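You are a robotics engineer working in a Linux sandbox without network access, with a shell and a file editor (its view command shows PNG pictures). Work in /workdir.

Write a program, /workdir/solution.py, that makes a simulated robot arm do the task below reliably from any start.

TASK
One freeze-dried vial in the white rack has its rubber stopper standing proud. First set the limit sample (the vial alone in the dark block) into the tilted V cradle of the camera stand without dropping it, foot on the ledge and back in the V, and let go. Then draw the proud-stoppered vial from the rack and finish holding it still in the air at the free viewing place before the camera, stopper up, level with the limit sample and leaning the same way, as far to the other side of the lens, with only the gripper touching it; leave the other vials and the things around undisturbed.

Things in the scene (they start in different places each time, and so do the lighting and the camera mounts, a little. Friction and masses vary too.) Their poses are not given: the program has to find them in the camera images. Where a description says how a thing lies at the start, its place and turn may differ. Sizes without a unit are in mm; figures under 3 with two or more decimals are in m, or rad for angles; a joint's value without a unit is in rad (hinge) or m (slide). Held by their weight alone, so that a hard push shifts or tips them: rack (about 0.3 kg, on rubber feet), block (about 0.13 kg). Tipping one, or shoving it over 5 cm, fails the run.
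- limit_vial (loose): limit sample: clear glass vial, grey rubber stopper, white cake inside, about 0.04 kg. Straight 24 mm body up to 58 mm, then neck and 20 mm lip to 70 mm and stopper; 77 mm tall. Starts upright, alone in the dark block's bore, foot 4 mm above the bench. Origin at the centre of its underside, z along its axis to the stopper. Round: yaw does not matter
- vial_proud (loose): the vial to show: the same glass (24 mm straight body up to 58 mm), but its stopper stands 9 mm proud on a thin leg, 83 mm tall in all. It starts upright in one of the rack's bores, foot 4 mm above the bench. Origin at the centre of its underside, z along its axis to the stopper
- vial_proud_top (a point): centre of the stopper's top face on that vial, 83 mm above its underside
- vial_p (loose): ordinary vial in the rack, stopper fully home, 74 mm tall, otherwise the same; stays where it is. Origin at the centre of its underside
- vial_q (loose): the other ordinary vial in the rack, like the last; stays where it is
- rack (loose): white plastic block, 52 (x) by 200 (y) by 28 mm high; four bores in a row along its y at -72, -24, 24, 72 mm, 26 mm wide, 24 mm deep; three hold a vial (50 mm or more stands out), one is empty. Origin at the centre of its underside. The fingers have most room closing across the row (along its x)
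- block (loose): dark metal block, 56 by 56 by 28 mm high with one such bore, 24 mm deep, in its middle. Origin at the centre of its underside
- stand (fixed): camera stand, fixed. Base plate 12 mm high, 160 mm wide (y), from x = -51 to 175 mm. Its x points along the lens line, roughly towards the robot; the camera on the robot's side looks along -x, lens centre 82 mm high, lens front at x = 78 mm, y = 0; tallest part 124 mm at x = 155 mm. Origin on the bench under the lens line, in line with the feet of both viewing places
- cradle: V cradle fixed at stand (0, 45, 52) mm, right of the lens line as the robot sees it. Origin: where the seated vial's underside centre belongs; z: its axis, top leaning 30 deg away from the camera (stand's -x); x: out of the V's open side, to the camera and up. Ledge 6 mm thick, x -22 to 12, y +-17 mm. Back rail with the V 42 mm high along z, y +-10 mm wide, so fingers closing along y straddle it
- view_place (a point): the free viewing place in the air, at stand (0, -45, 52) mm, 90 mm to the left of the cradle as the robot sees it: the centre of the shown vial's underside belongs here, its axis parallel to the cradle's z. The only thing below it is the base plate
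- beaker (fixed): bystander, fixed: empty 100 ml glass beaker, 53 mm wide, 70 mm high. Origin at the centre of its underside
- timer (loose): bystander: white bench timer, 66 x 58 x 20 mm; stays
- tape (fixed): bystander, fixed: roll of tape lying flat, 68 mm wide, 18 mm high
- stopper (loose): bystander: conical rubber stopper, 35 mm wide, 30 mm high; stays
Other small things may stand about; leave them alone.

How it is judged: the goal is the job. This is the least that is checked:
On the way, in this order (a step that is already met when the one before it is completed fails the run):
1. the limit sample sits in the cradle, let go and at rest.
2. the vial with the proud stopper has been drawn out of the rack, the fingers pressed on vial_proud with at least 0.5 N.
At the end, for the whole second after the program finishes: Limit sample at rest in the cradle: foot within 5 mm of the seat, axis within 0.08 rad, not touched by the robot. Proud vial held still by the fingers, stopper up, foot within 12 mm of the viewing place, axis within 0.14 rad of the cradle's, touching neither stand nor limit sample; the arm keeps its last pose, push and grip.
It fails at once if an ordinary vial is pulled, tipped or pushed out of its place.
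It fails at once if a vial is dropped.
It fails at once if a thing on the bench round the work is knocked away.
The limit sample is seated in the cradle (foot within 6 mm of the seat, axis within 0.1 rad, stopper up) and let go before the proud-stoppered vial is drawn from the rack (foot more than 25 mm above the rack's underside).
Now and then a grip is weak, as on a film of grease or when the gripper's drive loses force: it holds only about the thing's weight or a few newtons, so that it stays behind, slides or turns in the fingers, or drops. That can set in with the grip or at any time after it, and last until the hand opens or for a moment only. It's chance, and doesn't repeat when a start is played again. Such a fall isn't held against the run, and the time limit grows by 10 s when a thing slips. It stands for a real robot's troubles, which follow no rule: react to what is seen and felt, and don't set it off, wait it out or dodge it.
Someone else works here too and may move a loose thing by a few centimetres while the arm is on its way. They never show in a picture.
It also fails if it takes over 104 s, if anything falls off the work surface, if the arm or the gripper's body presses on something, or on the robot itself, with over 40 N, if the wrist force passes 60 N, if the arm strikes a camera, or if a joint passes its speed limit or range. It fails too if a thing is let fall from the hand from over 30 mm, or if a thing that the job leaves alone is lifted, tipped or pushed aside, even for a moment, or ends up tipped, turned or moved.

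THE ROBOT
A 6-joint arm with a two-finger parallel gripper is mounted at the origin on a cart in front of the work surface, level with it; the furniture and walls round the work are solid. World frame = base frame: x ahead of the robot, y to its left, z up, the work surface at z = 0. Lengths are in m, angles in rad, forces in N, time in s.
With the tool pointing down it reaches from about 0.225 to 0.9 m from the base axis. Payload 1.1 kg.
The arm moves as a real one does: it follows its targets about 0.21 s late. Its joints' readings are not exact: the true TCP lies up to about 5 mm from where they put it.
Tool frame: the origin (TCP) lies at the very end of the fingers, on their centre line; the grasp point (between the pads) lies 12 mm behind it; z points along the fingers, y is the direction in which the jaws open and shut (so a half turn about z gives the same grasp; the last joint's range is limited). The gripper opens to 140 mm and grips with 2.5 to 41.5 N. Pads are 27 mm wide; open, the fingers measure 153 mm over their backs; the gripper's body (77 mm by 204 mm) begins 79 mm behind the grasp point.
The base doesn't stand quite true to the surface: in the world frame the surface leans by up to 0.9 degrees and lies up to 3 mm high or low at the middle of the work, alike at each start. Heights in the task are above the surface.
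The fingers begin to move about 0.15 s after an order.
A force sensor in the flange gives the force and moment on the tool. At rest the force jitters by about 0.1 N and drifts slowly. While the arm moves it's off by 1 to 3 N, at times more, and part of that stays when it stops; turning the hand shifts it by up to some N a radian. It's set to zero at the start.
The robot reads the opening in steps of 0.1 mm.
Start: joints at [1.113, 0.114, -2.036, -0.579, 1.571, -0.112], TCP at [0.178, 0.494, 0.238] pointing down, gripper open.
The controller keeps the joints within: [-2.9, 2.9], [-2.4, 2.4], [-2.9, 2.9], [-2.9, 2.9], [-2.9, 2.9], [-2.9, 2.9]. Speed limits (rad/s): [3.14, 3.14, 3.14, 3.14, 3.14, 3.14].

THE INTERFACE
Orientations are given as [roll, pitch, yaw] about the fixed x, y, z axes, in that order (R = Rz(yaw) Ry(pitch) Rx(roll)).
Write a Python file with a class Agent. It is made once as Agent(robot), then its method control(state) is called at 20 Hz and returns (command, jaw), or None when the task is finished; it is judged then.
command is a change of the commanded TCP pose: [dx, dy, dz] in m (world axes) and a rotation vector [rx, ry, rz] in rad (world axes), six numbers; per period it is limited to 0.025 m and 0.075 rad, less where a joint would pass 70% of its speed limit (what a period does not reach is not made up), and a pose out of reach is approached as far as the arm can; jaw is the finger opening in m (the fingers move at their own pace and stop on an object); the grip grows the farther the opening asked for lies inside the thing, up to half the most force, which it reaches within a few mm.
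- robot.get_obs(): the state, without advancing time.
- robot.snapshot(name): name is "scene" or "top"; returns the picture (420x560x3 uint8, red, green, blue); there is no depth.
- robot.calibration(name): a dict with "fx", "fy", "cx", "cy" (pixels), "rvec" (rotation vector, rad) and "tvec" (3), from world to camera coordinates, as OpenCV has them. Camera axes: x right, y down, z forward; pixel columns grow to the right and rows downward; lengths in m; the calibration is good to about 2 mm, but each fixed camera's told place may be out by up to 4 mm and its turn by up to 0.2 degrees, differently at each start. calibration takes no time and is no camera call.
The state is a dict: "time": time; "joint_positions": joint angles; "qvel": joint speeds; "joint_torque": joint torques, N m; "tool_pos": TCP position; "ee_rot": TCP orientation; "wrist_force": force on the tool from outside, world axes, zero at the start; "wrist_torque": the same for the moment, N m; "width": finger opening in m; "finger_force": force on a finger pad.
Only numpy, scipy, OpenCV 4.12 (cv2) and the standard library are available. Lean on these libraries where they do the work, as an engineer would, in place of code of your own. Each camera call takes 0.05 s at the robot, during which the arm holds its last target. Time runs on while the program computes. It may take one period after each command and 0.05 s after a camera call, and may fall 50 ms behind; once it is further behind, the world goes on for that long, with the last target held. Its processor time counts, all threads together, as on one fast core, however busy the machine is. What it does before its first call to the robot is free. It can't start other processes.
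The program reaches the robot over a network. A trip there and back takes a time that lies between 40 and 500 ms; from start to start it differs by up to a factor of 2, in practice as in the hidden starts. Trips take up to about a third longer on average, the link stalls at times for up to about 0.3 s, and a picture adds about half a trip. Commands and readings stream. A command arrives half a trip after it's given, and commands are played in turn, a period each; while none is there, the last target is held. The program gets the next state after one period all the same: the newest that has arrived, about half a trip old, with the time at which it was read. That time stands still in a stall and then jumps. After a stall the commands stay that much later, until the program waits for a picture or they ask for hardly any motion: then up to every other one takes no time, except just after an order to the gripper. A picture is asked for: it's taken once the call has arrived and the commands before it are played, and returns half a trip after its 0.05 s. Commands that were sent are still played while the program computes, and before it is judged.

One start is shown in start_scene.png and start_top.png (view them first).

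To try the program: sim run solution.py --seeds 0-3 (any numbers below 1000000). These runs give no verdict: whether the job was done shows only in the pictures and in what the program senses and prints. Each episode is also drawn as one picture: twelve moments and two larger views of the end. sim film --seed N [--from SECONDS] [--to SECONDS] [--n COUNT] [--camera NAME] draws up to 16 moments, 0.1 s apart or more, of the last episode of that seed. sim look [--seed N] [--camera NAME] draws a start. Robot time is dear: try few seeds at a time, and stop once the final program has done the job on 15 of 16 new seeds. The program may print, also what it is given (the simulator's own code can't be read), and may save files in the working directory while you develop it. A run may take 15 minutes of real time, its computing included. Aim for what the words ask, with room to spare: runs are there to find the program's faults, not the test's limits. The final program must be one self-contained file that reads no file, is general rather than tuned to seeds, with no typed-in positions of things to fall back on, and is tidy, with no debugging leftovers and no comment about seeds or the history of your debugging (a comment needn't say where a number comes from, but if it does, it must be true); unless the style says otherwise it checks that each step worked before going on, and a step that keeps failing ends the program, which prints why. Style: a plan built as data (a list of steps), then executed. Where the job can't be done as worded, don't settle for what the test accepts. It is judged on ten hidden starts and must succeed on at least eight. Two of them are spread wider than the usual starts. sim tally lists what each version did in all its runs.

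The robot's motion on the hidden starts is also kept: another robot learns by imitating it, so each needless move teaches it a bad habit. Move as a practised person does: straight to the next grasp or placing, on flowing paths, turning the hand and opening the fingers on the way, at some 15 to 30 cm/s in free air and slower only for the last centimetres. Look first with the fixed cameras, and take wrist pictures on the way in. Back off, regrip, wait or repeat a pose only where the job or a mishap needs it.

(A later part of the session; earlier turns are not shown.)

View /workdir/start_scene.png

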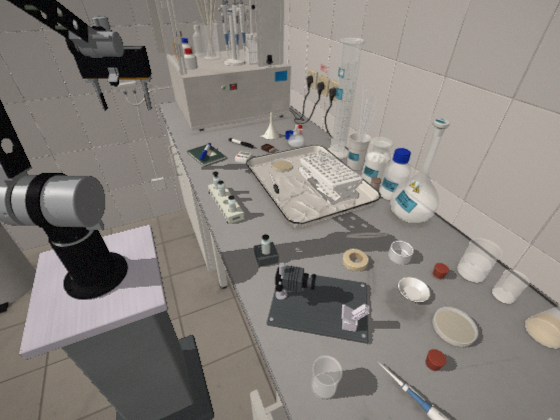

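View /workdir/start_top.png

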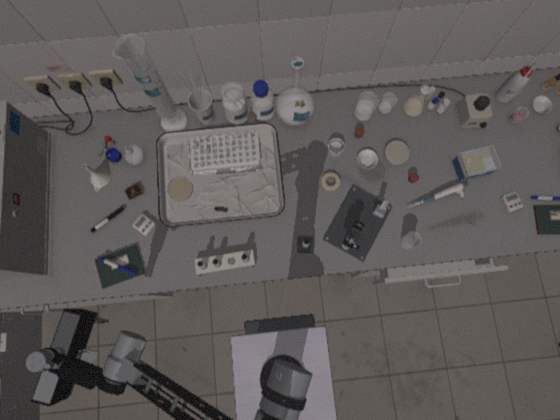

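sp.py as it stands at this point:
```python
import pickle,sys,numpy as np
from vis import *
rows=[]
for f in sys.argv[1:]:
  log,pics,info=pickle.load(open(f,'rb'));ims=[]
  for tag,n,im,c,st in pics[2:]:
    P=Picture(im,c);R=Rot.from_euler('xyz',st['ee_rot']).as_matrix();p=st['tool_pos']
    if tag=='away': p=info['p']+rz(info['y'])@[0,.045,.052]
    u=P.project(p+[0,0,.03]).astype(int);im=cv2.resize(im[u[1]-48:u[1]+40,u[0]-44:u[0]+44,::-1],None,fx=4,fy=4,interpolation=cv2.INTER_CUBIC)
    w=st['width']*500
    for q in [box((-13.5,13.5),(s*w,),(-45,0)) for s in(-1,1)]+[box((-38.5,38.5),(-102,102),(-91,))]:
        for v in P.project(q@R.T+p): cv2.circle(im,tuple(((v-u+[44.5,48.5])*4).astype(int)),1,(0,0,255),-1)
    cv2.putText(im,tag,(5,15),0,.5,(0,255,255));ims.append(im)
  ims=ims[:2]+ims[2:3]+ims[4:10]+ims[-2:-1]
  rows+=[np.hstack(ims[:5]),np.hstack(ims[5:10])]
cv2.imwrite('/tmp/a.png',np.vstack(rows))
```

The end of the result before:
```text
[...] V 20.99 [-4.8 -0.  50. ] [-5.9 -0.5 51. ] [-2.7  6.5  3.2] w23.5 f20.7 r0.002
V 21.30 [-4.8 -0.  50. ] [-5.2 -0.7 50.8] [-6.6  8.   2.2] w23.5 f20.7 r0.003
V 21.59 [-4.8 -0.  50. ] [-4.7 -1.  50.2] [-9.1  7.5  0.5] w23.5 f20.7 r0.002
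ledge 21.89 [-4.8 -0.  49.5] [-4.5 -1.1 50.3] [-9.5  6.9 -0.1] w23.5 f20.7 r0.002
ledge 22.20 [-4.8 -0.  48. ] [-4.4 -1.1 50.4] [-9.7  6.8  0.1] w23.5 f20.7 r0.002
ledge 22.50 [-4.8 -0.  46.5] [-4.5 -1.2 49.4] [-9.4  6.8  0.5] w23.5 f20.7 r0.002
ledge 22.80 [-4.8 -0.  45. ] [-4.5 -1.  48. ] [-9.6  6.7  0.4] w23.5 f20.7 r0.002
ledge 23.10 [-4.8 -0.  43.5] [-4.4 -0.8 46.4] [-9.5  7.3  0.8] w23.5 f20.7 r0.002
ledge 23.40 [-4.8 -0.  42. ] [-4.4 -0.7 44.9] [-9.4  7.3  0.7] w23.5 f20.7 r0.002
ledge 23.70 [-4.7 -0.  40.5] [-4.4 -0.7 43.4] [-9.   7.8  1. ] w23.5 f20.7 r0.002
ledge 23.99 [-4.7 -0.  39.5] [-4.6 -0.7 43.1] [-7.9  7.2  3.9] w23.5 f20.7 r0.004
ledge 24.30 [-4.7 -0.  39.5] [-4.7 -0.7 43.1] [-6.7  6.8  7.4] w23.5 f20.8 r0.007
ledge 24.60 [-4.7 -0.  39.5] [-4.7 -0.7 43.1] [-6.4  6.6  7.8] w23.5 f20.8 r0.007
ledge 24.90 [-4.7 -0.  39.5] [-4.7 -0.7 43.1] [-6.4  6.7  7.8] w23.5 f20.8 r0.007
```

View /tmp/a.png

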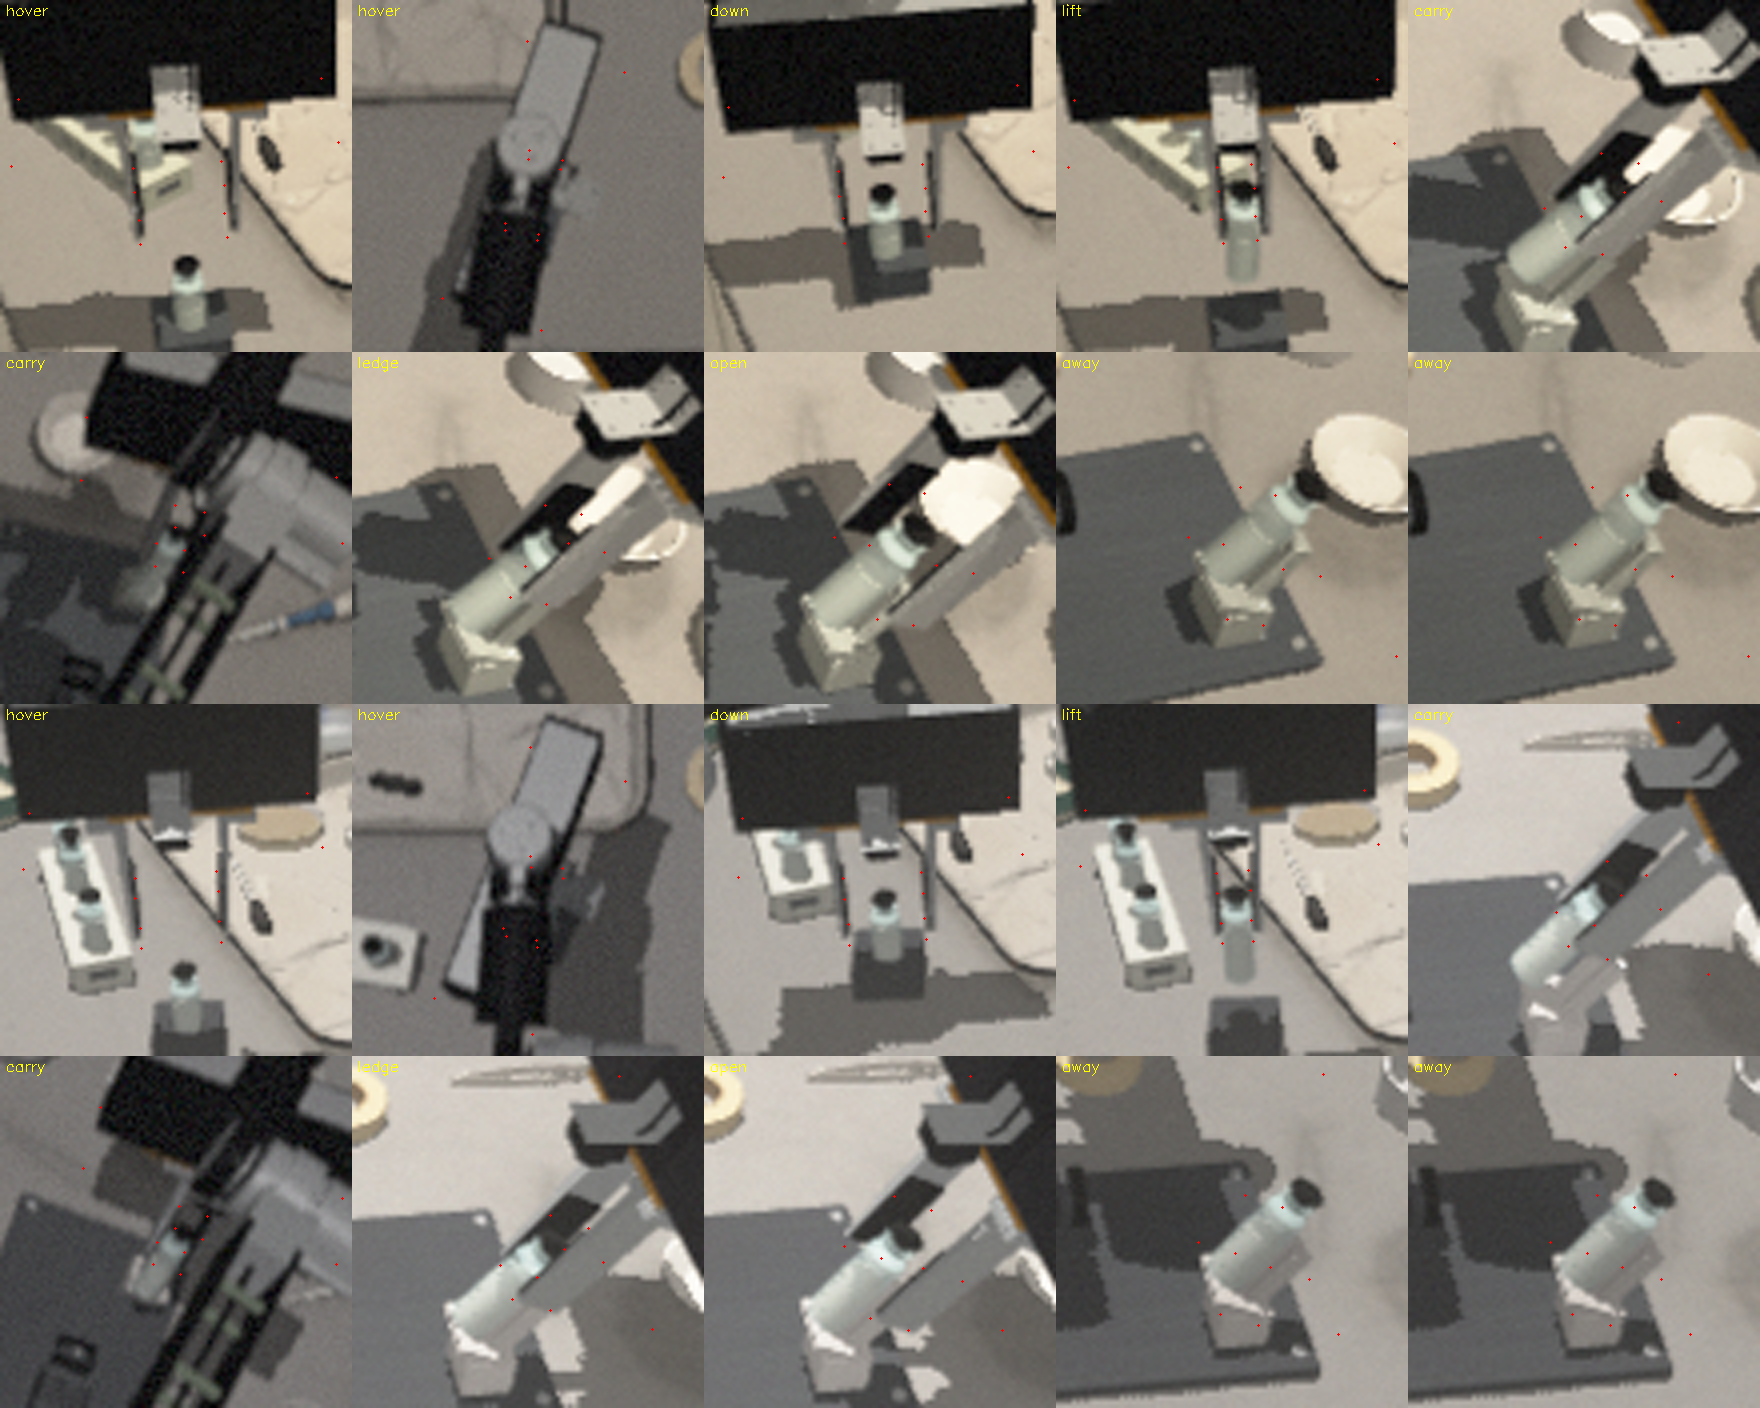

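```bash
cd /workdir; cat > solution.py <<'E'
"""Seat the limit sample in the cradle, then show the proud-stoppered vial beside it.

Things are found by drawing simple models of them through the camera calibration and correlating
the drawings with the pictures. The hand is found in the same way, which cancels most of the camera
and joint errors; the last millimetres in the cradle are done by touch. The job is the list PLAN.
"""
from collections import Counter, namedtuple
from dataclasses import dataclass

import cv2
import numpy as np
from scipy.spatial.transform import Rotation

cv2.setNumThreads(1)

MM = 1e-3
PERIOD = 0.05
UP = np.array([0.0, 0.0, 1.0])


def about_y(angle):
    return Rotation.from_rotvec([0, angle, 0]).as_matrix()


def about_z(angle):
    return Rotation.from_rotvec([0, 0, angle]).as_matrix()


def azimuth(vector):
    return np.arctan2(vector[1], vector[0])


class Pose(namedtuple("Pose", "pos rot")):
    """A rigid placement; a @ b is b, given in a's frame."""

    def __matmul__(self, other):
        return Pose(self.apply(other.pos), self.rot @ other.rot)

    def apply(self, points):
        return points @ self.rot.T + self.pos

    def inverse(self):
        return Pose(-self.pos @ self.rot, self.rot.T)

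    def moved(self, shift):
        """Shifted along the world's axes, in m."""
        return Pose(self.pos + shift, self.rot)

    def offset(self, x=0.0, y=0.0, z=0.0):
        """Shifted along its own axes, in mm."""
        return Pose(self.apply(MM * np.array([x, y, z])), self.rot)

    def turned(self, rot):
        return Pose(self.pos, self.rot @ rot)


# ---------------------------------------------------------------------------------------- models
# A model is a list of convex parts (corner points, shade), drawn in order. Sizes are in mm. Shades
# are brightnesses relative to the bench; a part whose shade is None is left out of the comparison.

BORES = (-72, -24, 24, 72)
BORE_FLOOR = 4
ORDINARY, LIMIT, PROUD = 74, 77, 83
PLATE_TOP = 12
LEAN = np.radians(30)
BLACK, GLASS, SHOULDER = 0.25, 0.85, 1.15


def box(xs, ys, zs):
    return MM * np.array([(x, y, z) for x in xs for y in ys for z in zs], float)


def cylinder(radius, zs, x=0.0, y=0.0):
    a = np.linspace(0, 2 * np.pi, 16, endpoint=False)
    ring = np.c_[x + radius * np.cos(a), y + radius * np.sin(a)]
    return MM * np.vstack([np.c_[ring, np.full(len(a), z)] for z in zs])


def placed(model, pose):
    return [(pose.apply(points), shade) for points, shade in model]


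def vial_model(height, lowest=0):
    return [(cylinder(12, (lowest, 56)), GLASS),
            (cylinder(11.5, (57, 60)), SHOULDER),
            (cylinder(9.5, (62, 70)), 1.05),
            (cylinder(6.5, (69, height - 3)), BLACK),
            (cylinder(9.5, (height - 3.5, height)), BLACK)]


def bore(y=0):
    return Pose(MM * np.array([0, y, BORE_FLOOR]), np.eye(3))


def row_model(heights, lowest):
    """The vials in the rack, far end (+y) first; a height of 0 is the empty bore."""
    return [part for y, height in zip(BORES[::-1], heights[::-1]) if height
            for part in placed(vial_model(height, lowest), bore(y))]


def rack_model(heights):
    body = [(box((-26, 26), (-100, 100), (0, 28)), 0.9), (box((-26, 26), (-100, 100), (28,)), 1.5)]
    holes = [(cylinder(13, (28,), y=y), 1.1) for y in BORES]
    return body + holes + row_model(heights, 24)


def pad_model(width, side):
    return [(box((-13.5, 13.5), (side * width / 2,), (-45, 0)), 0.2)]


def finger_model(width, side):
    return [(box((-14, 14), (side * width / 2, side * (width / 2 + 7)), (-91, 0)), None)]


BLOCK_MODEL = [(cylinder(31, (0, 28)), 0.4)] + placed(vial_model(LIMIT, 24), bore())
STAND_MODEL = [(box((-51, 175), (-80, 80), (0, PLATE_TOP)), 0.45),
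               (box((78, 170), (-22, 22), (60, 110)), 0.3),
               (box((-20, 12), (28, 62), (PLATE_TOP, 52)), 1.1),
               (box((-36, -12), (35, 55), (50, 85)), 1.1)]
SCREWS_MODEL = [(cylinder(4.5, (13.5,), x, y), 3.0)
                for x, y in ((-40.5, -68.3), (-40.5, 68.3), (164.5, 68.3))]
HAND_MODEL = [(box((-20, 20), (-104, 104), (-140, -91)), 0.2),
              (box((-25, 25), (-115, 115), (-175, -135)), None),
              (box((-60, -20), (-17, 17), (-125, -72)), None)]


# ---------------------------------------------------------------------------------------- vision

Match = namedtuple("Match", "score pose")


def best(matches):
    return max(matches, key=lambda match: match[0])


def summit(values):
    """Place (-1 to 1) and height of the top of the parabola through three values."""
    a, b, c = values
    bend = a - 2 * b + c
    x = np.clip((a - c) / (2 * bend), -1, 1) if bend < 0 else np.sign(c - a)
    return x, b + x * (c - a) / 2 + bend * x * x / 2


class Picture:
    """One camera picture with its calibration."""

    OVERSAMPLING = 4

    def __init__(self, rgb, calibration):
        self.rgb = rgb.astype(np.float32)
        self.tone = np.log(self.rgb[..., 1] + 10)
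        self.view = Pose(np.asarray(calibration["tvec"], float),
                         Rotation.from_rotvec(calibration["rvec"]).as_matrix())
        self.focal = np.array([calibration["fx"], calibration["fy"]])
        self.centre = np.array([calibration["cx"], calibration["cy"]])
        self.eye = self.view.inverse().pos

    def project(self, points):
        seen = self.view.apply(points)
        return seen[..., :2] / seen[..., 2:] * self.focal + self.centre

    def displacement(self, point, pixels, normal=UP):
        """The shift of a point, at right angles to normal, that moves its image by pixels."""
        ray = np.r_[(self.project(point) + pixels - self.centre) / self.focal, 1] @ self.view.rot
        return self.eye + ray * ((point - self.eye) @ normal) / (ray @ normal) - point

    def draw(self, model, pose, margin):
        """A model's expected tones, the pixels to compare, and the drawing's corner in the picture."""
        k = self.OVERSAMPLING
        outlines = [(self.project(points), shade) for points, shade in placed(model, pose)]
        extent = np.vstack([outline for outline, shade in outlines if shade is not None])
        corner = np.floor(extent.min(0)).astype(int) - margin - 1
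        size = np.ceil(extent.max(0)).astype(int) + margin + 2 - corner
        shades = np.ones(size[::-1] * k, np.float32)
        kinds = np.zeros(shades.shape, np.uint8)
        for outline, shade in outlines:
            hull = cv2.convexHull(np.round(((outline - corner + 0.5) * k - 0.5) * 16).astype(np.int32))
            cv2.fillConvexPoly(kinds, hull, 2 if shade is None else 1, shift=4)
            if shade is not None:
                cv2.fillConvexPoly(shades, hull, shade, shift=4)
        near = cv2.distanceTransform(np.uint8(kinds != 1), cv2.DIST_L2, 3) <= k * margin
        shades, mask = (cv2.resize(layer, tuple(size), interpolation=cv2.INTER_AREA)
                        for layer in (shades, np.float32(near & (kinds != 2))))
        return np.log(cv2.GaussianBlur(shades, (3, 3), 0.55) + 0.07), np.float32(mask > 0.6), corner

    def correlate(self, drawing, reach):
        """The drawing's correlation with the picture at every shift up to reach pixels."""
        tones, mask, corner = drawing
        size = np.array(tones.shape[::-1]) + 2 * np.asarray(reach)
        window = cv2.getRectSubPix(self.tone, tuple(size), tuple(corner - reach + (size - 1) / 2))
        scores = cv2.matchTemplate(window, tones, cv2.TM_CCOEFF_NORMED, mask=mask)
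        return np.nan_to_num(scores, posinf=0, neginf=0)

    def slide(self, model, pose, reach, margin=2, normal=UP):
        """The best match of a model shifted by up to reach pixels in the plane with this normal."""
        scores = self.correlate(self.draw(model, pose, margin), reach + 1)
        u, v = np.add(cv2.minMaxLoc(scores[1:-1, 1:-1])[3], 1)
        (du, across), (dv, down) = summit(scores[v, u - 1:u + 2]), summit(scores[v - 1:v + 2, u])
        pixels = np.array([u + du, v + dv]) - reach - 1
        shift = self.displacement(middle(model, pose), pixels, normal)
        return Match(across + down - scores[v, u], pose.moved(shift))

    def fit(self, model, pose, reach, yaw_steps=(0.04, 0.02), margin=2):
        """The best match of a model shifted and turned a little on the bench."""
        for step in yaw_steps:
            tries = [self.slide(model, pose.turned(about_z(k * step)), reach, margin) for k in (-1, 0, 1)]
            turn = about_z(step * summit([match.score for match in tries])[0])
            pose, reach = Pose(best(tries).pose.pos, pose.rot @ turn), 2
        return self.slide(model, pose, reach, margin)

    def search(self, model, poses, reach, count):
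        """The best distinct matches of a model drawn at several poses and shifted far."""
        found = []
        for pose in poses:
            scores = self.correlate(self.draw(model, pose, 3), reach)
            for _ in range(count):
                _, score, _, peak = cv2.minMaxLoc(scores)
                cv2.circle(scores, peak, 6, -1, -1)
                shift = self.displacement(middle(model, pose), np.subtract(peak, reach))
                found.append(Match(score, pose.moved(shift)))
        kept = []
        for match in sorted(found, key=lambda match: -match.score):
            if all(np.linalg.norm(match.pose.pos - other.pose.pos) > 0.025 for other in kept):
                kept.append(match)
        return kept[:count]


def middle(model, pose):
    return pose.apply(np.mean([points.mean(0) for points, shade in model if shade is not None], 0))


class Mishap(Exception):
    """A step did not work. The remedy names the entry of REMEDIES that deals with it."""

    def __init__(self, reason, remedy="repeat"):
        super().__init__(reason)
        self.remedy = remedy


WORK_MIDDLE = np.array([0.55, 0.0, 0.0])  # the arm's reach over the bench: its middle...
WORK_REACH = (190, 90)                    # ...and half its extent in the top picture, in pixels


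def find_on_bench(top, scene, name, model, yaws):
    """Search the top picture, and keep the candidate that both cameras agree on best."""
    poses = [Pose(WORK_MIDDLE, about_z(yaw)) for yaw in yaws]
    matches = []
    for candidate in top.search(model, poses, WORK_REACH, 4):
        above = top.fit(model, candidate.pose, 4, (0.08, 0.04) if len(poses) > 1 else ())
        aside = scene.slide(model, above.pose, 5)
        matches.append(Match((above.score + aside.score) / 2, aside.pose))
    if best(matches).score < 0.45:
        raise Mishap(f"the {name} is not to be seen")
    return best(matches).pose


def find_stand(top, scene):
    rough = find_on_bench(top, scene, "stand", STAND_MODEL, np.pi + np.arange(-1.2, 1.0, 0.15))
    match = scene.fit(SCREWS_MODEL, rough, 3, (0.03, 0.015, 0.008), margin=1)
    return match.pose if match.score > 0.5 else rough


def find_rack(top, scene):
    """The rack's pose and the height of the vial in each bore."""
    rough = find_on_bench(top, scene, "rack", rack_model([LIMIT] * 4), np.arange(-1.5, 1.6, 0.15))
    options = []
    for empty in range(4):
        heights = [0 if k == empty else LIMIT for k in range(4)]
        for slip in (-48, 0, 48):
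            above = top.slide(rack_model(heights), rough.offset(y=slip), 4)
            aside = scene.slide(rack_model(heights), rough.offset(y=slip), 3)
            options.append((above.score + aside.score, aside.pose, heights))
    _, pose, heights = best(options)
    pose = scene.fit(rack_model(heights), pose, 2).pose
    rows = [[PROUD if k == proud else ORDINARY if heights[k] else 0 for k in range(4)]
            for proud in np.flatnonzero(heights)]
    ranking = sorted((scene.slide(row_model(row, 50), pose, 2, margin=1).score, row) for row in rows)
    if ranking[-1][0] - ranking[-2][0] < 0.02:
        raise Mishap("no stopper stands out as the proud one")
    return pose, ranking[-1][1]


# ------------------------------------------------------------------------------------------- arm

FAST, BRISK, CAREFUL = 0.27, 0.15, 0.08  # m/s
TURN_RATE = 1.1                          # rad/s
HAND_DOWN = np.diag([1.0, -1.0, -1.0])


class Arm:
    """The commanded pose and jaw, and generators that move them on by one period per yield."""

    def __init__(self, state):
        self.state = state
        self.target = self.pose
        self.jaw = state["width"]

    @property
    def pose(self):
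        return Pose(np.array(self.state["tool_pos"]),
                    Rotation.from_euler("xyz", self.state["ee_rot"]).as_matrix())

    @property
    def force(self):
        return np.array(self.state["wrist_force"])

    def hold(self, seconds):
        for _ in range(round(seconds / PERIOD)):
            yield

    def wait_until(self, condition, timeout):
        for _ in range(round(timeout / PERIOD)):
            if condition():
                return True
            yield
        return False

    def settle(self):
        """Wait until the readings show the arm at its target."""
        yield from self.wait_until(
            lambda: np.linalg.norm(self.pose.pos - self.target.pos) < 2 * MM
            and np.abs(self.state["qvel"]).max() < 0.02, 1.2)

    def glide(self, *legs):
        """Flow through (pose, speed) legs, with rounded corners and a soft start and stop."""
        start = self.target.rot
        knots, times = [np.r_[self.target.pos, 0, 0, 0]], [0.0]
        for pose, speed in legs:
            knots.append(np.r_[pose.pos, Rotation.from_matrix(pose.rot @ start.T).as_rotvec()])
            travel, turn = np.linalg.norm((knots[-1] - knots[-2]).reshape(2, 3), axis=1)
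            times.append(times[-1] + max(travel / speed, turn / TURN_RATE, PERIOD))
        window = np.hanning(11)[1:-1]
        lead = (len(window) - 1) * PERIOD
        clock = np.arange(PERIOD - lead, times[-1] + lead + PERIOD, PERIOD)
        path = [np.convolve(np.interp(clock, times, values), window / window.sum(), "valid")
                for values in np.transpose(knots)]
        for point in np.transpose(path):
            self.target = Pose(point[:3], Rotation.from_rotvec(point[3:]).as_matrix() @ start)
            yield

    def move_jaw(self, opening, speed):
        count = int(np.ceil(abs(opening - self.jaw) / (speed * PERIOD)))
        for self.jaw in np.linspace(self.jaw, opening, count + 1)[1:]:
            yield


# ------------------------------------------------------------------------------------------- job

OPEN, SHUT = 0.064, 0.012   # jaw orders, m
HOVER = 100                 # fingertips above a vial's foot while the picture is taken, mm
STIFFNESS = 3000.0          # of the arm at the fingertips, roughly, N/m


@dataclass
class Vial:
    height: int
    grasp_height: int       # fingertips above the foot, mm
    clearance: int          # lift that clears the holder and its other vials, mm
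    bore: Pose = None       # its place in the holder's frame
    holder: Pose = None
    holder_model: list = None
    in_hand: Pose = None    # its pose in the tool frame while it is held

    @property
    def pose(self):
        return self.holder @ self.bore


Step = namedtuple("Step", "action vial", defaults=[None])

PLAN = [
    Step("survey"),
    Step("reach", "limit"),
    Step("grasp", "limit"),
    Step("carry_to_cradle", "limit"),
    Step("seat", "limit"),
    Step("let_go", "limit"),
    Step("reach", "proud"),
    Step("grasp", "proud"),
    Step("show", "proud"),
]

MOST_TRIES = 4


class Job:
    def __init__(self, robot, arm):
        self.robot, self.arm = robot, arm
        self.vials = {"limit": Vial(LIMIT, 40, 65), "proud": Vial(PROUD, 33, 110)}
        self.stand = self.cradle = self.view_place = self.eye = None
        self.skew = np.zeros(3)  # where the scene camera sees the hand, less where the joints put it

    def run(self):
        for step in PLAN:
            try:
                yield from getattr(self, step.action)(self.vials.get(step.vial))
            except Mishap as mishap:
                print(step, mishap)
                return

    def look(self, camera="scene"):
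        picture = Picture(self.robot.snapshot(camera), self.robot.calibration(camera))
        self.arm.state = self.robot.get_obs()
        return picture

    def command_for(self, hand):
        """The pose to command so that the camera sees the hand at this pose."""
        return hand.moved(-self.skew)

    def command_for_vial(self, vial, pose):
        return self.command_for(pose @ vial.in_hand.inverse())

    def survey(self, _):
        top, scene = self.look("top"), self.look("scene")
        self.eye = scene.eye
        self.stand = find_stand(top, scene)
        self.cradle = self.stand.offset(0, 45, 52).turned(about_y(-LEAN))
        self.view_place = self.cradle.offset(y=-90)
        limit, proud = self.vials["limit"], self.vials["proud"]
        block = find_on_bench(top, scene, "block", BLOCK_MODEL, [0.0])
        limit.holder = Pose(block.pos, about_z(azimuth(block.pos - scene.eye) - np.pi / 2))
        limit.holder_model, limit.bore = BLOCK_MODEL, bore()
        proud.holder, heights = find_rack(top, scene)
        proud.holder_model, proud.bore = rack_model(heights), bore(BORES[heights.index(PROUD)])
        yield

    def hand_over(self, vial, height):
        return vial.pose.offset(z=height).turned(about_z(np.pi / 2) @ HAND_DOWN)

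    def reach(self, vial):
        self.arm.jaw = OPEN
        hover = self.command_for(self.hand_over(vial, HOVER))
        way = self.arm.target.pos - hover.pos
        approach = hover.moved(way * [1, 1, 0] * min(0.5, 0.04 / np.linalg.norm(way)) + 0.02 * UP)
        yield from self.arm.glide((approach, FAST), (hover, BRISK))
        yield from self.arm.hold(0.25)
        scene = self.look()
        hand = self.arm.pose
        match = scene.slide(HAND_MODEL, hand.moved(self.skew), 5, normal=hand.pos - scene.eye)
        print("hand", round(match.score, 2), np.round((match.pose.pos - hand.pos) @ hand.rot / MM, 1))
        turns = [vial.holder.turned(about_z(a)) for a in np.arange(-0.4, 0.41, 0.1)]
        found = scene.search(vial.holder_model, turns, 25, 1)[0]
        found = scene.fit(vial.holder_model, found.pose, 2)
        print("holder", round(found.score, 2), np.round((found.pose.pos - vial.holder.pos) / MM, 1))
        if vial.height == PROUD:
            vial.holder = found.pose
        else:
            vial.holder = Pose(found.pose.pos, vial.holder.rot)
        top = scene.slide(vial_model(vial.height, 50), vial.pose, 2, margin=1)
        print("top", round(top.score, 2), np.round((top.pose.pos - vial.pose.pos) / MM, 1))
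        vial.holder = vial.holder.moved(top.pose.pos - vial.pose.pos)

    def grasp(self, vial):
        arm = self.arm
        hand = self.hand_over(vial, vial.grasp_height)
        above = self.command_for(self.hand_over(vial, HOVER - 5))
        yield from arm.glide((above, BRISK), (self.command_for(hand), 0.12))
        yield from arm.move_jaw(SHUT, 0.12)
        yield from arm.wait_until(lambda: arm.state["finger_force"] > 12, 1.5)
        vial.in_hand = hand.inverse() @ Pose(vial.pose.pos, hand.rot @ np.diag([-1.0, 1.0, -1.0]))
        self.check_grip()

    def check_grip(self):
        if self.arm.state["width"] < 0.015:
            raise Mishap("the fingers are empty")

    def carry(self, vial, *legs):
        start = self.arm.target
        lift = [(start.moved(30 * MM * UP), CAREFUL), (start.moved(vial.clearance * MM * UP), 0.2)]
        for _ in self.arm.glide(*lift, *[(self.command_for_vial(vial, pose), speed) for pose, speed in legs]):
            yield
            self.check_grip()

    def carry_to_cradle(self, vial):
        yield from self.carry(vial, (self.view_place.offset(20, -20, 30), FAST),
                              (self.cradle.offset(18, 0, 30), 0.2), (self.cradle.offset(9, 0, 12), CAREFUL))
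        yield from self.arm.hold(0.25)
        self.look()

    def seat(self, vial):
        arm, axes = self.arm, self.cradle.rot
        yield from arm.settle()
        rest, start = arm.force, arm.target
        origin = arm.pose.pos
        aim = np.zeros(3)
        pressed = 0
        for _ in range(120):
            at, force = (arm.pose.pos - origin) @ axes, (arm.force - rest) @ axes
            if force[0] > 2:
                pressed += 1
                wanted = at[:2] + (force[:2] - [5, 0]) / STIFFNESS
                aim[:2] += np.clip(wanted - aim[:2], -0.4 * MM, 0.4 * MM)
                if pressed > 3 and abs(force[1]) < 0.25 * force[0] or pressed > 40:
                    break
            else:
                aim[0] = max(aim[0] - 0.4 * MM, at[0] - 4.5 * MM, -22 * MM)
            aim[2] = max(aim[2] - 0.3 * MM, -5 * MM)
            arm.target = start.moved(axes @ aim)
            yield
        else:
            raise Mishap("the V is not felt")
        print("V", np.round(at / MM + [9, 0, 12], 1), np.round(force, 1), pressed)
        back = at[:2] + [0.6 * MM, 0]
        for tick in range(120):
            at, force = (arm.pose.pos - origin) @ axes, (arm.force - rest) @ axes
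            if force[2] > 2 + 0.8 * max(force[0], 0):
                break
            aim[:2] += np.clip(back - aim[:2], -0.6 * MM, 0.6 * MM)
            aim[2] = max(aim[2] - 0.4 * MM, at[2] - 4.5 * MM, -22 * MM)
            arm.target = start.moved(axes @ aim)
            yield
        print("ledge", np.round(at / MM + [9, 0, 12], 1), np.round(force, 1), tick)
        for z in np.linspace(aim[2], at[2], 4)[1:]:
            arm.target = start.moved(axes @ [*aim[:2], z])
            yield

    def let_go(self, vial):
        arm = self.arm
        yield from arm.move_jaw(0.032, 0.06)
        yield from arm.move_jaw(0.05, 0.15)
        yield from arm.hold(0.1)
        yield from arm.glide((arm.target.offset(z=-65), BRISK))
        yield from arm.hold(0.1)
        scene = self.look()
        match = scene.slide(vial_model(LIMIT, 50), self.cradle, 4, margin=1, normal=self.cradle.rot[:, 1])
        print("seated", round(match.score, 2), np.round((match.pose.pos - self.cradle.pos) @ self.cradle.rot / MM, 1))

    def show(self, vial):
        yield from self.carry(vial, (self.view_place.offset(10, -50, 25), FAST), (self.view_place, 0.12))
        yield from self.arm.hold(0.3)
        self.look()
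        self.check_grip()


class Agent:
    def __init__(self, robot):
        self.arm = Arm(robot.get_obs())
        self.ticks = Job(robot, self.arm).run()

    def control(self, state):
        self.arm.state = state
        before = self.arm.target
        try:
            next(self.ticks)
        except StopIteration:
            return None
        after = self.arm.target
        turn = Rotation.from_matrix(after.rot @ before.rot.T).as_rotvec()
        return np.r_[after.pos - before.pos, turn], float(self.arm.jaw)
E
cat > tail.py <<'E'

import pickle, os, sys, time, io, builtins
_Agent=Agent; _out=[]
def print(*a):
    _out.append(' '.join(map(str,a))); builtins.print(*a)
class _R:
    def __init__(s,r): s.r=r; s.pics=[]; s.tag=''
    def get_obs(s): return s.r.get_obs()
    def calibration(s,n): return s.r.calibration(n)
    def snapshot(s,n):
        im=s.r.snapshot(n); j=sys._getframe(1).f_locals.get('self')
        f=sys._getframe(2).f_code.co_name
        s.pics.append(dict(tag=f,cam=n,im=im,cal=s.r.calibration(n),st=s.r.get_obs(),skew=j.skew.copy(),stand=j.stand and tuple(j.stand),
             vials={k:{a:(tuple(b) if isinstance(b,Pose) else b) for a,b in vars(v).items()} for k,v in j.vials.items()})); return im
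class Agent(_Agent):
    def __init__(s,r):
        s.R=_R(r); s.log=[]; super().__init__(s.R)
    def control(s,st):
        c=super().control(st)
        g=s.ticks.gi_yieldfrom
        s.log.append((g.gi_code.co_name if g else '',st,tuple(s.arm.target),s.arm.jaw))
        if c is None or len(s.log)%100==0:
            key='%05d'%(int(abs(s.R.calibration('scene')['tvec'][0])*1e7)%100000)
            if c is None: builtins.print('key',key)
            if c is None or len(s.log)>1000: pickle.dump((s.log,s.R.pics,_out),open('/workdir/r/%s.pkl'%key,'wb'))
        return c
E
mkdir -p r; cat > t4.py <<'E'
from solution import *
import pickle,glob,time
for i,f in enumerate(sorted(glob.glob('d/g*.pkl'))):
    d=pickle.load(open(f,'rb'));top=Picture(d['top'][0],d['ctop']); sc=Picture(d['scene'][0],d['cscene'])
    t=time.time();s=find_stand(top,sc);b=find_on_bench(top,sc,'b',BLOCK_MODEL,[0]);r,h=find_rack(top,sc)
    print(i,s.pos[:2].round(3),round(azimuth(s.rot[:,0]),3),round(sc.slide(SCREWS_MODEL,s,1,1).score,2),b.pos[:2].round(3),r.pos[:2].round(3),round(azimuth(r.rot[:,0]),2),h,round(time.time()-t,2))
E
python3 t4.py
```

```text
0 [ 0.546 -0.323] 2.762 0.87 [0.46  0.028] [0.444 0.238] -0.16 [74, 0, 83, 74] 0.88
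1 [ 0.571 -0.379] 2.88 0.93 [ 0.433 -0.034] [0.457 0.237] 0.26 [74, 0, 74, 83] 0.88
2 [ 0.528 -0.388] 2.532 0.51 [ 0.458 -0.031] [0.428 0.174] -0.15 [74, 0, 83, 74] 0.85
3 [ 0.562 -0.386] 2.508 0.93 [ 0.449 -0.102] [0.438 0.083] 0.03 [83, 0, 74, 74] 0.84
4 [ 0.565 -0.335] 2.633 0.93 [ 0.454 -0.112] [0.412 0.12 ] -0.07 [74, 0, 74, 83] 0.84
5 [ 0.526 -0.326] 2.842 0.93 [ 0.437 -0.083] [0.461 0.153] -0.15 [74, 0, 83, 74] 0.85
6 [ 0.539 -0.395] 2.552 0.92 [ 0.423 -0.025] [0.448 0.161] -0.08 [74, 0, 83, 74] 0.84
7 [ 0.555 -0.355] 2.696 0.95 [0.424 0.049] [0.407 0.277] -0.07 [83, 0, 74, 74] 0.82
8 [ 0.546 -0.285] 2.739 0.93 [ 0.42  -0.073] [0.455 0.181] 0.03 [74, 0, 83, 74] 0.83
9 [ 0.535 -0.346] 2.862 0.93 [ 0.458 -0.121] [0.468 0.091] 0.16 [74, 0, 74, 83] 0.85
10 [ 0.536 -0.338] 2.762 0.89 [0.446 0.053] [0.455 0.231] -0.03 [74, 0, 83, 74] 0.86
11 [ 0.563 -0.336] 2.541 0.66 [ 0.457 -0.076] [0.44  0.139] -0.31 [83, 0, 74, 74] 0.83
12 [ 0.562 -0.395] 2.655 0.93 [0.467 0.024] [0.424 0.289] -0.12 [74, 0, 74, 83] 0.87
13 [ 0.571 -0.304] 2.538 0.93 [ 0.436 -0.016] [0.397 0.23 ] 0.03 [74, 0, 74, 83] 0.88
14 [ 0.529 -0.365] 2.505 0.95 [ 0.439 -0.04 ] [0.42  0.175] 0.29 [74, 0, 83, 74] 0.87
15 [ 0.539 -0.362] 2.809 0.94 [0.432 0.077] [0.417 0.303] -0.17 [74, 0, 83, 74] 0.84
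16 [ 0.549 -0.394] 2.638 0.94 [ 0.464 -0.104] [0.441 0.107] 0.11 [83, 0, 74, 74] 0.83
17 [ 0.537 -0.364] 2.762 0.96 [ 0.432 -0.133] [0.422 0.086] 0.07 [74, 0, 74, 83] 0.83
18 [ 0.528 -0.346] 2.734 0.93 [ 0.466 -0.034] [0.453 0.196] -0.21 [83, 0, 74, 74] 0.82
19 [ 0.539 -0.394] 2.641 0.93 [ 0.46  -0.136] [0.432 0.11 ] -0.13 [74, 0, 74, 83] 0.84
20 [ 0.535 -0.326] 2.86 0.93 [0.466 0.075] [0.397 0.289] 0.43 [74, 0, 83, 74] 0.83
21 [ 0.592 -0.247] 2.667 0.83 [0.44 0.08] [0.403 0.289] 0.09 [83, 0, 74, 74] 0.82
22 [ 0.568 -0.301] 2.715 0.91 [ 0.439 -0.073] [0.447 0.098] 0.1 [74, 0, 83, 74] 0.83
23 [ 0.569 -0.352] 2.742 0.93 [0.439 0.04 ] [0.405 0.264] -0.07 [83, 0, 74, 74] 0.83
```

```bash
cd /workdir; python3 - <<'E'
s=open('solution.py').read()
s=s.replace('''SCREWS_MODEL = [(cylinder(4.5, (13.5,), x, y), 3.0)
                for x, y in ((-40.5, -68.3), (-40.5, 68.3), (164.5, 68.3))]
''','''SCREWS = box((-40.5, 164.5), (-68.3, 68.3), (0,))
SCREW_MODEL = [(cylinder(4.5, (13.5,)), 2.5)]
''')
s=s.replace('''    match = scene.fit(SCREWS_MODEL, rough, 3, (0.03, 0.015, 0.008), margin=1)
    return match.pose if match.score > 0.5 else rough
''','''    matches = [scene.slide(SCREW_MODEL, rough.offset(*screw / MM), 2, margin=1) for screw in SCREWS]
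    clear = np.array([match.score > 0.8 for match in matches])
    if clear.sum() < 2:
        return rough
    own, seen = SCREWS[clear], np.array([match.pose.pos for match in matches])[clear]
    plane = np.array([1, 1j, 0])
    rot = about_z(np.angle(np.vdot((own - own.mean(0)) @ plane, (seen - seen.mean(0)) @ plane)))
    return Pose(seen.mean(0) - rot @ own.mean(0), rot)
''')
open('solution.py','w').write(s)
E
cat > t5.py <<'E'
from solution import *
import pickle,glob,time
for i,f in enumerate(sorted(glob.glob('d/g*.pkl'))):
    d=pickle.load(open(f,'rb'));top=Picture(d['top'][0],d['ctop']); sc=Picture(d['scene'][0],d['cscene'])
    s=find_stand(top,sc);r=find_on_bench(top, sc, "stand", STAND_MODEL, np.pi + np.arange(-1.2, 1.0, 0.15))
    M=[sc.slide(SCREW_MODEL,r.offset(*k/MM),2,1) for k in SCREWS]
    print(i,((s.pos-r.pos)@s.rot*1e3).round(1)[:2],round(azimuth(s.rot[:,0])-azimuth(r.rot[:,0]),3),[(round(float(m.score),2),round(float(np.linalg.norm(m.pose.pos-s.apply(k))*1e3),1)) for m,k in zip(M,SCREWS)])
E
python3 t5.py; cat solution.py tail.py > dev.py; sim run dev.py --seeds 2-7
```

```text
0 [ 0.2 -1. ] -0.008 [(0.89, 0.2), (0.87, 0.6), (0.27, 3.2), (0.93, 0.7)]
1 [-0.1 -2.2] 0.01 [(0.9, 0.2), (0.91, 0.3), (0.95, 0.7), (0.92, 0.8)]
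2 [ 1.6 -1.9] -0.019 [(0.9, 0.2), (0.94, 0.2), (0.6, 3.9), (0.93, 0.0)]
3 [ 2.  -2.5] 0.008 [(0.95, 0.9), (0.84, 0.9), (0.73, 1.6), (0.87, 0.2)]
4 [ 0.8 -2.5] 0.008 [(0.9, 0.3), (0.93, 0.5), (0.64, 6.6), (0.89, 0.4)]
5 [ 0.9 -2.7] 0.017 [(0.98, 0.4), (0.95, 0.5), (0.73, 2.4), (0.95, 0.3)]
6 [ 1.7 -1.7] 0.002 [(0.92, 0.3), (0.92, 0.7), (0.61, 10.6), (0.93, 0.8)]
7 [ 0.9 -2.4] 0.009 [(0.95, 0.4), (0.9, 0.3), (0.54, 2.7), (0.92, 0.2)]
8 [ 1.1 -2.5] 0.006 [(0.84, 1.0), (0.95, 0.6), (0.49, 9.6), (0.9, 0.5)]
9 [ 0.3 -2. ] 0.005 [(0.96, 0.9), (0.96, 0.7), (0.84, 0.9), (0.91, 0.8)]
10 [ 1.  -2.2] 0.016 [(0.97, 0.1), (0.93, 0.7), (0.7, 3.4), (0.91, 0.9)]
11 [ 0.8 -2.1] -0.028 [(0.92, 1.0), (0.96, 0.9), (0.67, 6.5), (0.9, 0.2)]
12 [ 0.5 -1.8] 0.01 [(0.88, 0.3), (0.95, 0.3), (0.35, 10.9), (0.95, 0.2)]
13 [ 2.1 -1.9] 0.007 [(0.87, 0.3), (0.93, 0.4), (0.69, 4.4), (0.89, 0.5)]
14 [ 2.4 -1.1] 0.007 [(0.93, 0.3), (0.96, 0.4), (0.51, 4.8), (0.97, 0.5)]
15 [ 0.5 -2.4] 0.016 [(0.94, 0.4), (0.87, 0.7), (0.89, 0.6), (0.97, 0.8)]
16 [ 0.9 -2.2] 0.004 [(0.89, 0.3), (0.96, 0.7), (0.47, 10.7), (0.88, 0.5)]
17 [ 0.9 -2.8] 0.009 [(0.98, 0.5), (0.85, 0.4), (0.53, 2.0), (0.94, 0.3)]
18 [ 0.7 -2.7] 0.006 [(0.88, 0.4), (0.85, 0.3), (0.39, 8.9), (0.97, 0.2)]
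19 [ 0.7 -2.6] 0.024 [(0.97, 0.7), (0.94, 0.7), (0.6, 10.8), (0.89, 0.2)]
20 [2.3 0.6] 0.008 [(0.88, 0.6), (0.92, 0.6), (0.88, 0.7), (0.94, 0.8)]
21 [ 0.2 -2.5] 0.015 [(0.95, 0.9), (0.91, 0.7), (0.4, 4.4), (0.95, 1.5)]
22 [ 0.8 -3.1] 0.007 [(0.77, 1.6), (0.88, 0.1), (0.72, 3.0), (0.95, 0.1)]
23 [ 1.7 -1.4] -0.005 [(0.95, 1.3), (0.95, 1.1), (0.84, 1.0), (0.96, 0.6)]
seed 2: ran (28.68 s, 0.93 s of it while the program computed)
  peaks (forces smoothed over 0.04 s; joint_speed as a share of its limit): {'wrist_N': 10.18, 'joint_speed': 0.29}
  printed:
    hand 0.83 [  9.9  -2.4 -12.7]
    holder 0.76 [-0.2  0.1  0. ]
    top 0.93 [0.5 1.5 0. ]
    V [-4.   0.2  7. ] [ 7.6 -0.5  2.2] 4
    ledge [-4.2 -0.1  4. ] [ 0.2 -0.3  2.7] 19
    seated 0.94 [5.6 0.  5.7]
    hand 0.87 [  9.7  -0.7 -16. ]
    holder 0.77 [0.5 1.  0. ]
    top 0.91 [-0.6 -1.6 -0. ]
    key 24328
seed 3: ran (28.95 s, 0.92 s of it while the program computed)
  peaks (forces smoothed over 0.04 s; joint_speed as a share of its limit): {'wrist_N': 9.07, 'joint_speed': 0.3}
  printed:
    hand 0.88 [  9.9   0.1 -11.2]
    holder 0.82 [0.8 0.9 0. ]
    top 0.89 [-0.4  0.6  0. ]
    V [1.2 0.6 7.1] [ 5.6 -1.3  1.9] 4
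    ledge [1.5 0.8 1.4] [0.7 0.1 3.3] 30
    seated 0.94 [ 5.7 -0.   6.2]
    hand 0.91 [  9.    4.3 -13. ]
    holder 0.67 [0.6 0.4 0. ]
    top 0.92 [ 0.4  0.3 -0. ]
    key 89962
seed 4: ran (27.26 s, 0.88 s of it while the program computed)
  peaks (forces smoothed over 0.04 s; joint_speed as a share of its limit): {'wrist_N': 9.35, 'joint_speed': 0.31}
  printed:
    hand 0.84 [ 10.1  -3.9 -10.8]
    holder 0.76 [ 0.3 -0.3  0. ]
    top 0.91 [0.5 1.7 0. ]
    V [-2.3  0.6  7.1] [8.2 0.9 2.8] 4
    ledge [-2.1  0.   2.2] [-0.1  0.2  2.1] 21
    seated 0.95 [ 4.3 -0.   4.8]
    hand 0.88 [ 10.3  -1.6 -15.5]
    holder 0.78 [0.1 0.9 0. ]
    top 0.8 [ 0.1  0.9 -0. ]
    key 93032
seed 5: ran (27.81 s, 0.92 s of it while the program computed)
  peaks (forces smoothed over 0.04 s; joint_speed as a share of its limit): {'wrist_N': 9.41, 'joint_speed': 0.3}
  printed:
    hand 0.78 [  9.7   1.1 -11.1]
    holder 0.73 [1.  0.6 0. ]
    top 0.88 [ 0.7 -0.1  0. ]
    V [1.5 0.5 7.1] [ 6.2 -0.1  2.2] 4
    ledge [ 1.8  0.6 -0.1] [ 1.  -0.3  3. ] 31
    seated 0.94 [4.6 0.  6.6]
    hand 0.87 [  9.3   2.2 -15.4]
    holder 0.82 [ 0.3  0.7 -0. ]
    top 0.88 [-0.6 -1.3 -0. ]
    key 61095
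seed 6: ran (27.66 s, 0.9 s of it while the program computed)
  peaks (forces smoothed over 0.04 s; joint_speed as a share of its limit): {'wrist_N': 8.65, 'joint_speed': 0.3}
  printed:
    hand 0.78 [ 10.1   0.6 -11.9]
    holder 0.81 [ 0.5 -0.3  0. ]
    top 0.93 [0.9 2.3 0. ]
    V [-2.4  0.5  7.2] [ 6.5 -0.1  2.3] 4
    ledge [-2.1  0.4  1.3] [-0.3 -1.3  2.4] 25
    seated 0.93 [12.7  0.  12.3]
    hand 0.83 [  9.4   3.1 -15.3]
    holder 0.82 [0.4 1.1 0. ]
    top 0.92 [-0.7 -1.5  0. ]
    key 35422
seed 7: ran (27.38 s, 0.9 s of it while the program computed)
  peaks (forces smoothed over 0.04 s; joint_speed as a share of its limit): {'wrist_N': 9.41, 'joint_speed': 0.3}
  printed:
    hand 0.91 [  9.7  -2.3 -13.9]
    holder 0.87 [ 0.1 -0.1  0. ]
    top 0.9 [0.2 1.6 0. ]
    V [0.5 0.3 7. ] [ 7.2 -0.9  2.4] 4
    ledge [ 0.1 -0.3  3.6] [0.2 0.6 2.3] 20
    seated 0.91 [ 4.3 -0.   4.8]
    hand 0.89 [  9.3   1.7 -15.9]
    holder 0.65 [-1.4 -0.2 -0. ]
    top 0.87 [ 0.   1.8 -0. ]
    key 58652
seed 2 drawn, picture: /workdir/pics/film_32_2.png
seed 3 drawn, picture: /workdir/pics/film_32_3.png
seed 4 drawn, picture: /workdir/pics/film_32_4.png
seed 5 drawn, picture: /workdir/pics/film_32_5.png
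seed 6 drawn, picture: /workdir/pics/film_32_6.png
seed 7 drawn, picture: /workdir/pics/film_32_7.png
6 run
```

```bash
cd /workdir; cat > sp.py <<'E'
import pickle,sys,numpy as np
from solution import *
def outline(im,P,model,pose,o,k,col=(0,0,255)):
    for pts,_ in placed(model,pose):
        h=cv2.convexHull((((P.project(pts)-o+.5)*k-.5)*16).astype(np.int32));cv2.polylines(im,[h],True,col,1,cv2.LINE_AA,4)
def hand(st): return Pose(st['tool_pos'],Rotation.from_euler('xyz',st['ee_rot']).as_matrix())
def crop(P,p,w,k):
    o=P.project(p).astype(int)-w;return cv2.resize(P.rgb.astype(np.uint8)[o[1]:o[1]+2*w,o[0]:o[0]+2*w,::-1],None,fx=k,fy=k,interpolation=cv2.INTER_CUBIC),o
if __name__=='__main__':
  rows=[]
  for f in sys.argv[1:]:
    log,pics,out=pickle.load(open('r/%s.pkl'%f,'rb'));ims=[]
    for p in pics[2:7]:
        P=Picture(p['im'],p['cal']);H=hand(p['st']);cr=Pose(*p['stand']).offset(0,45,52).turned(about_y(-LEAN))
        if p['tag']=='reach':
            im,o=crop(P,H.offset(z=-50).pos,60,3);outline(im,P,HAND_MODEL[:1],H,o,3)
        else:
            v=cr if p['tag']=='let_go' else H@Pose(*p['vials']['proud' if p['tag']=='show' else 'limit']['in_hand'])
            im,o=crop(P,v.offset(z=40).pos,30,6);outline(im,P,vial_model(83 if p['tag']=='show' else 77)[::4],v,o,6)
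        ims.append(im)
    rows.append(np.hstack(ims))
  cv2.imwrite('/tmp/a.png',np.vstack(rows))
E
python3 sp.py 24328 89962 35422 58652
```

View /tmp/a.png

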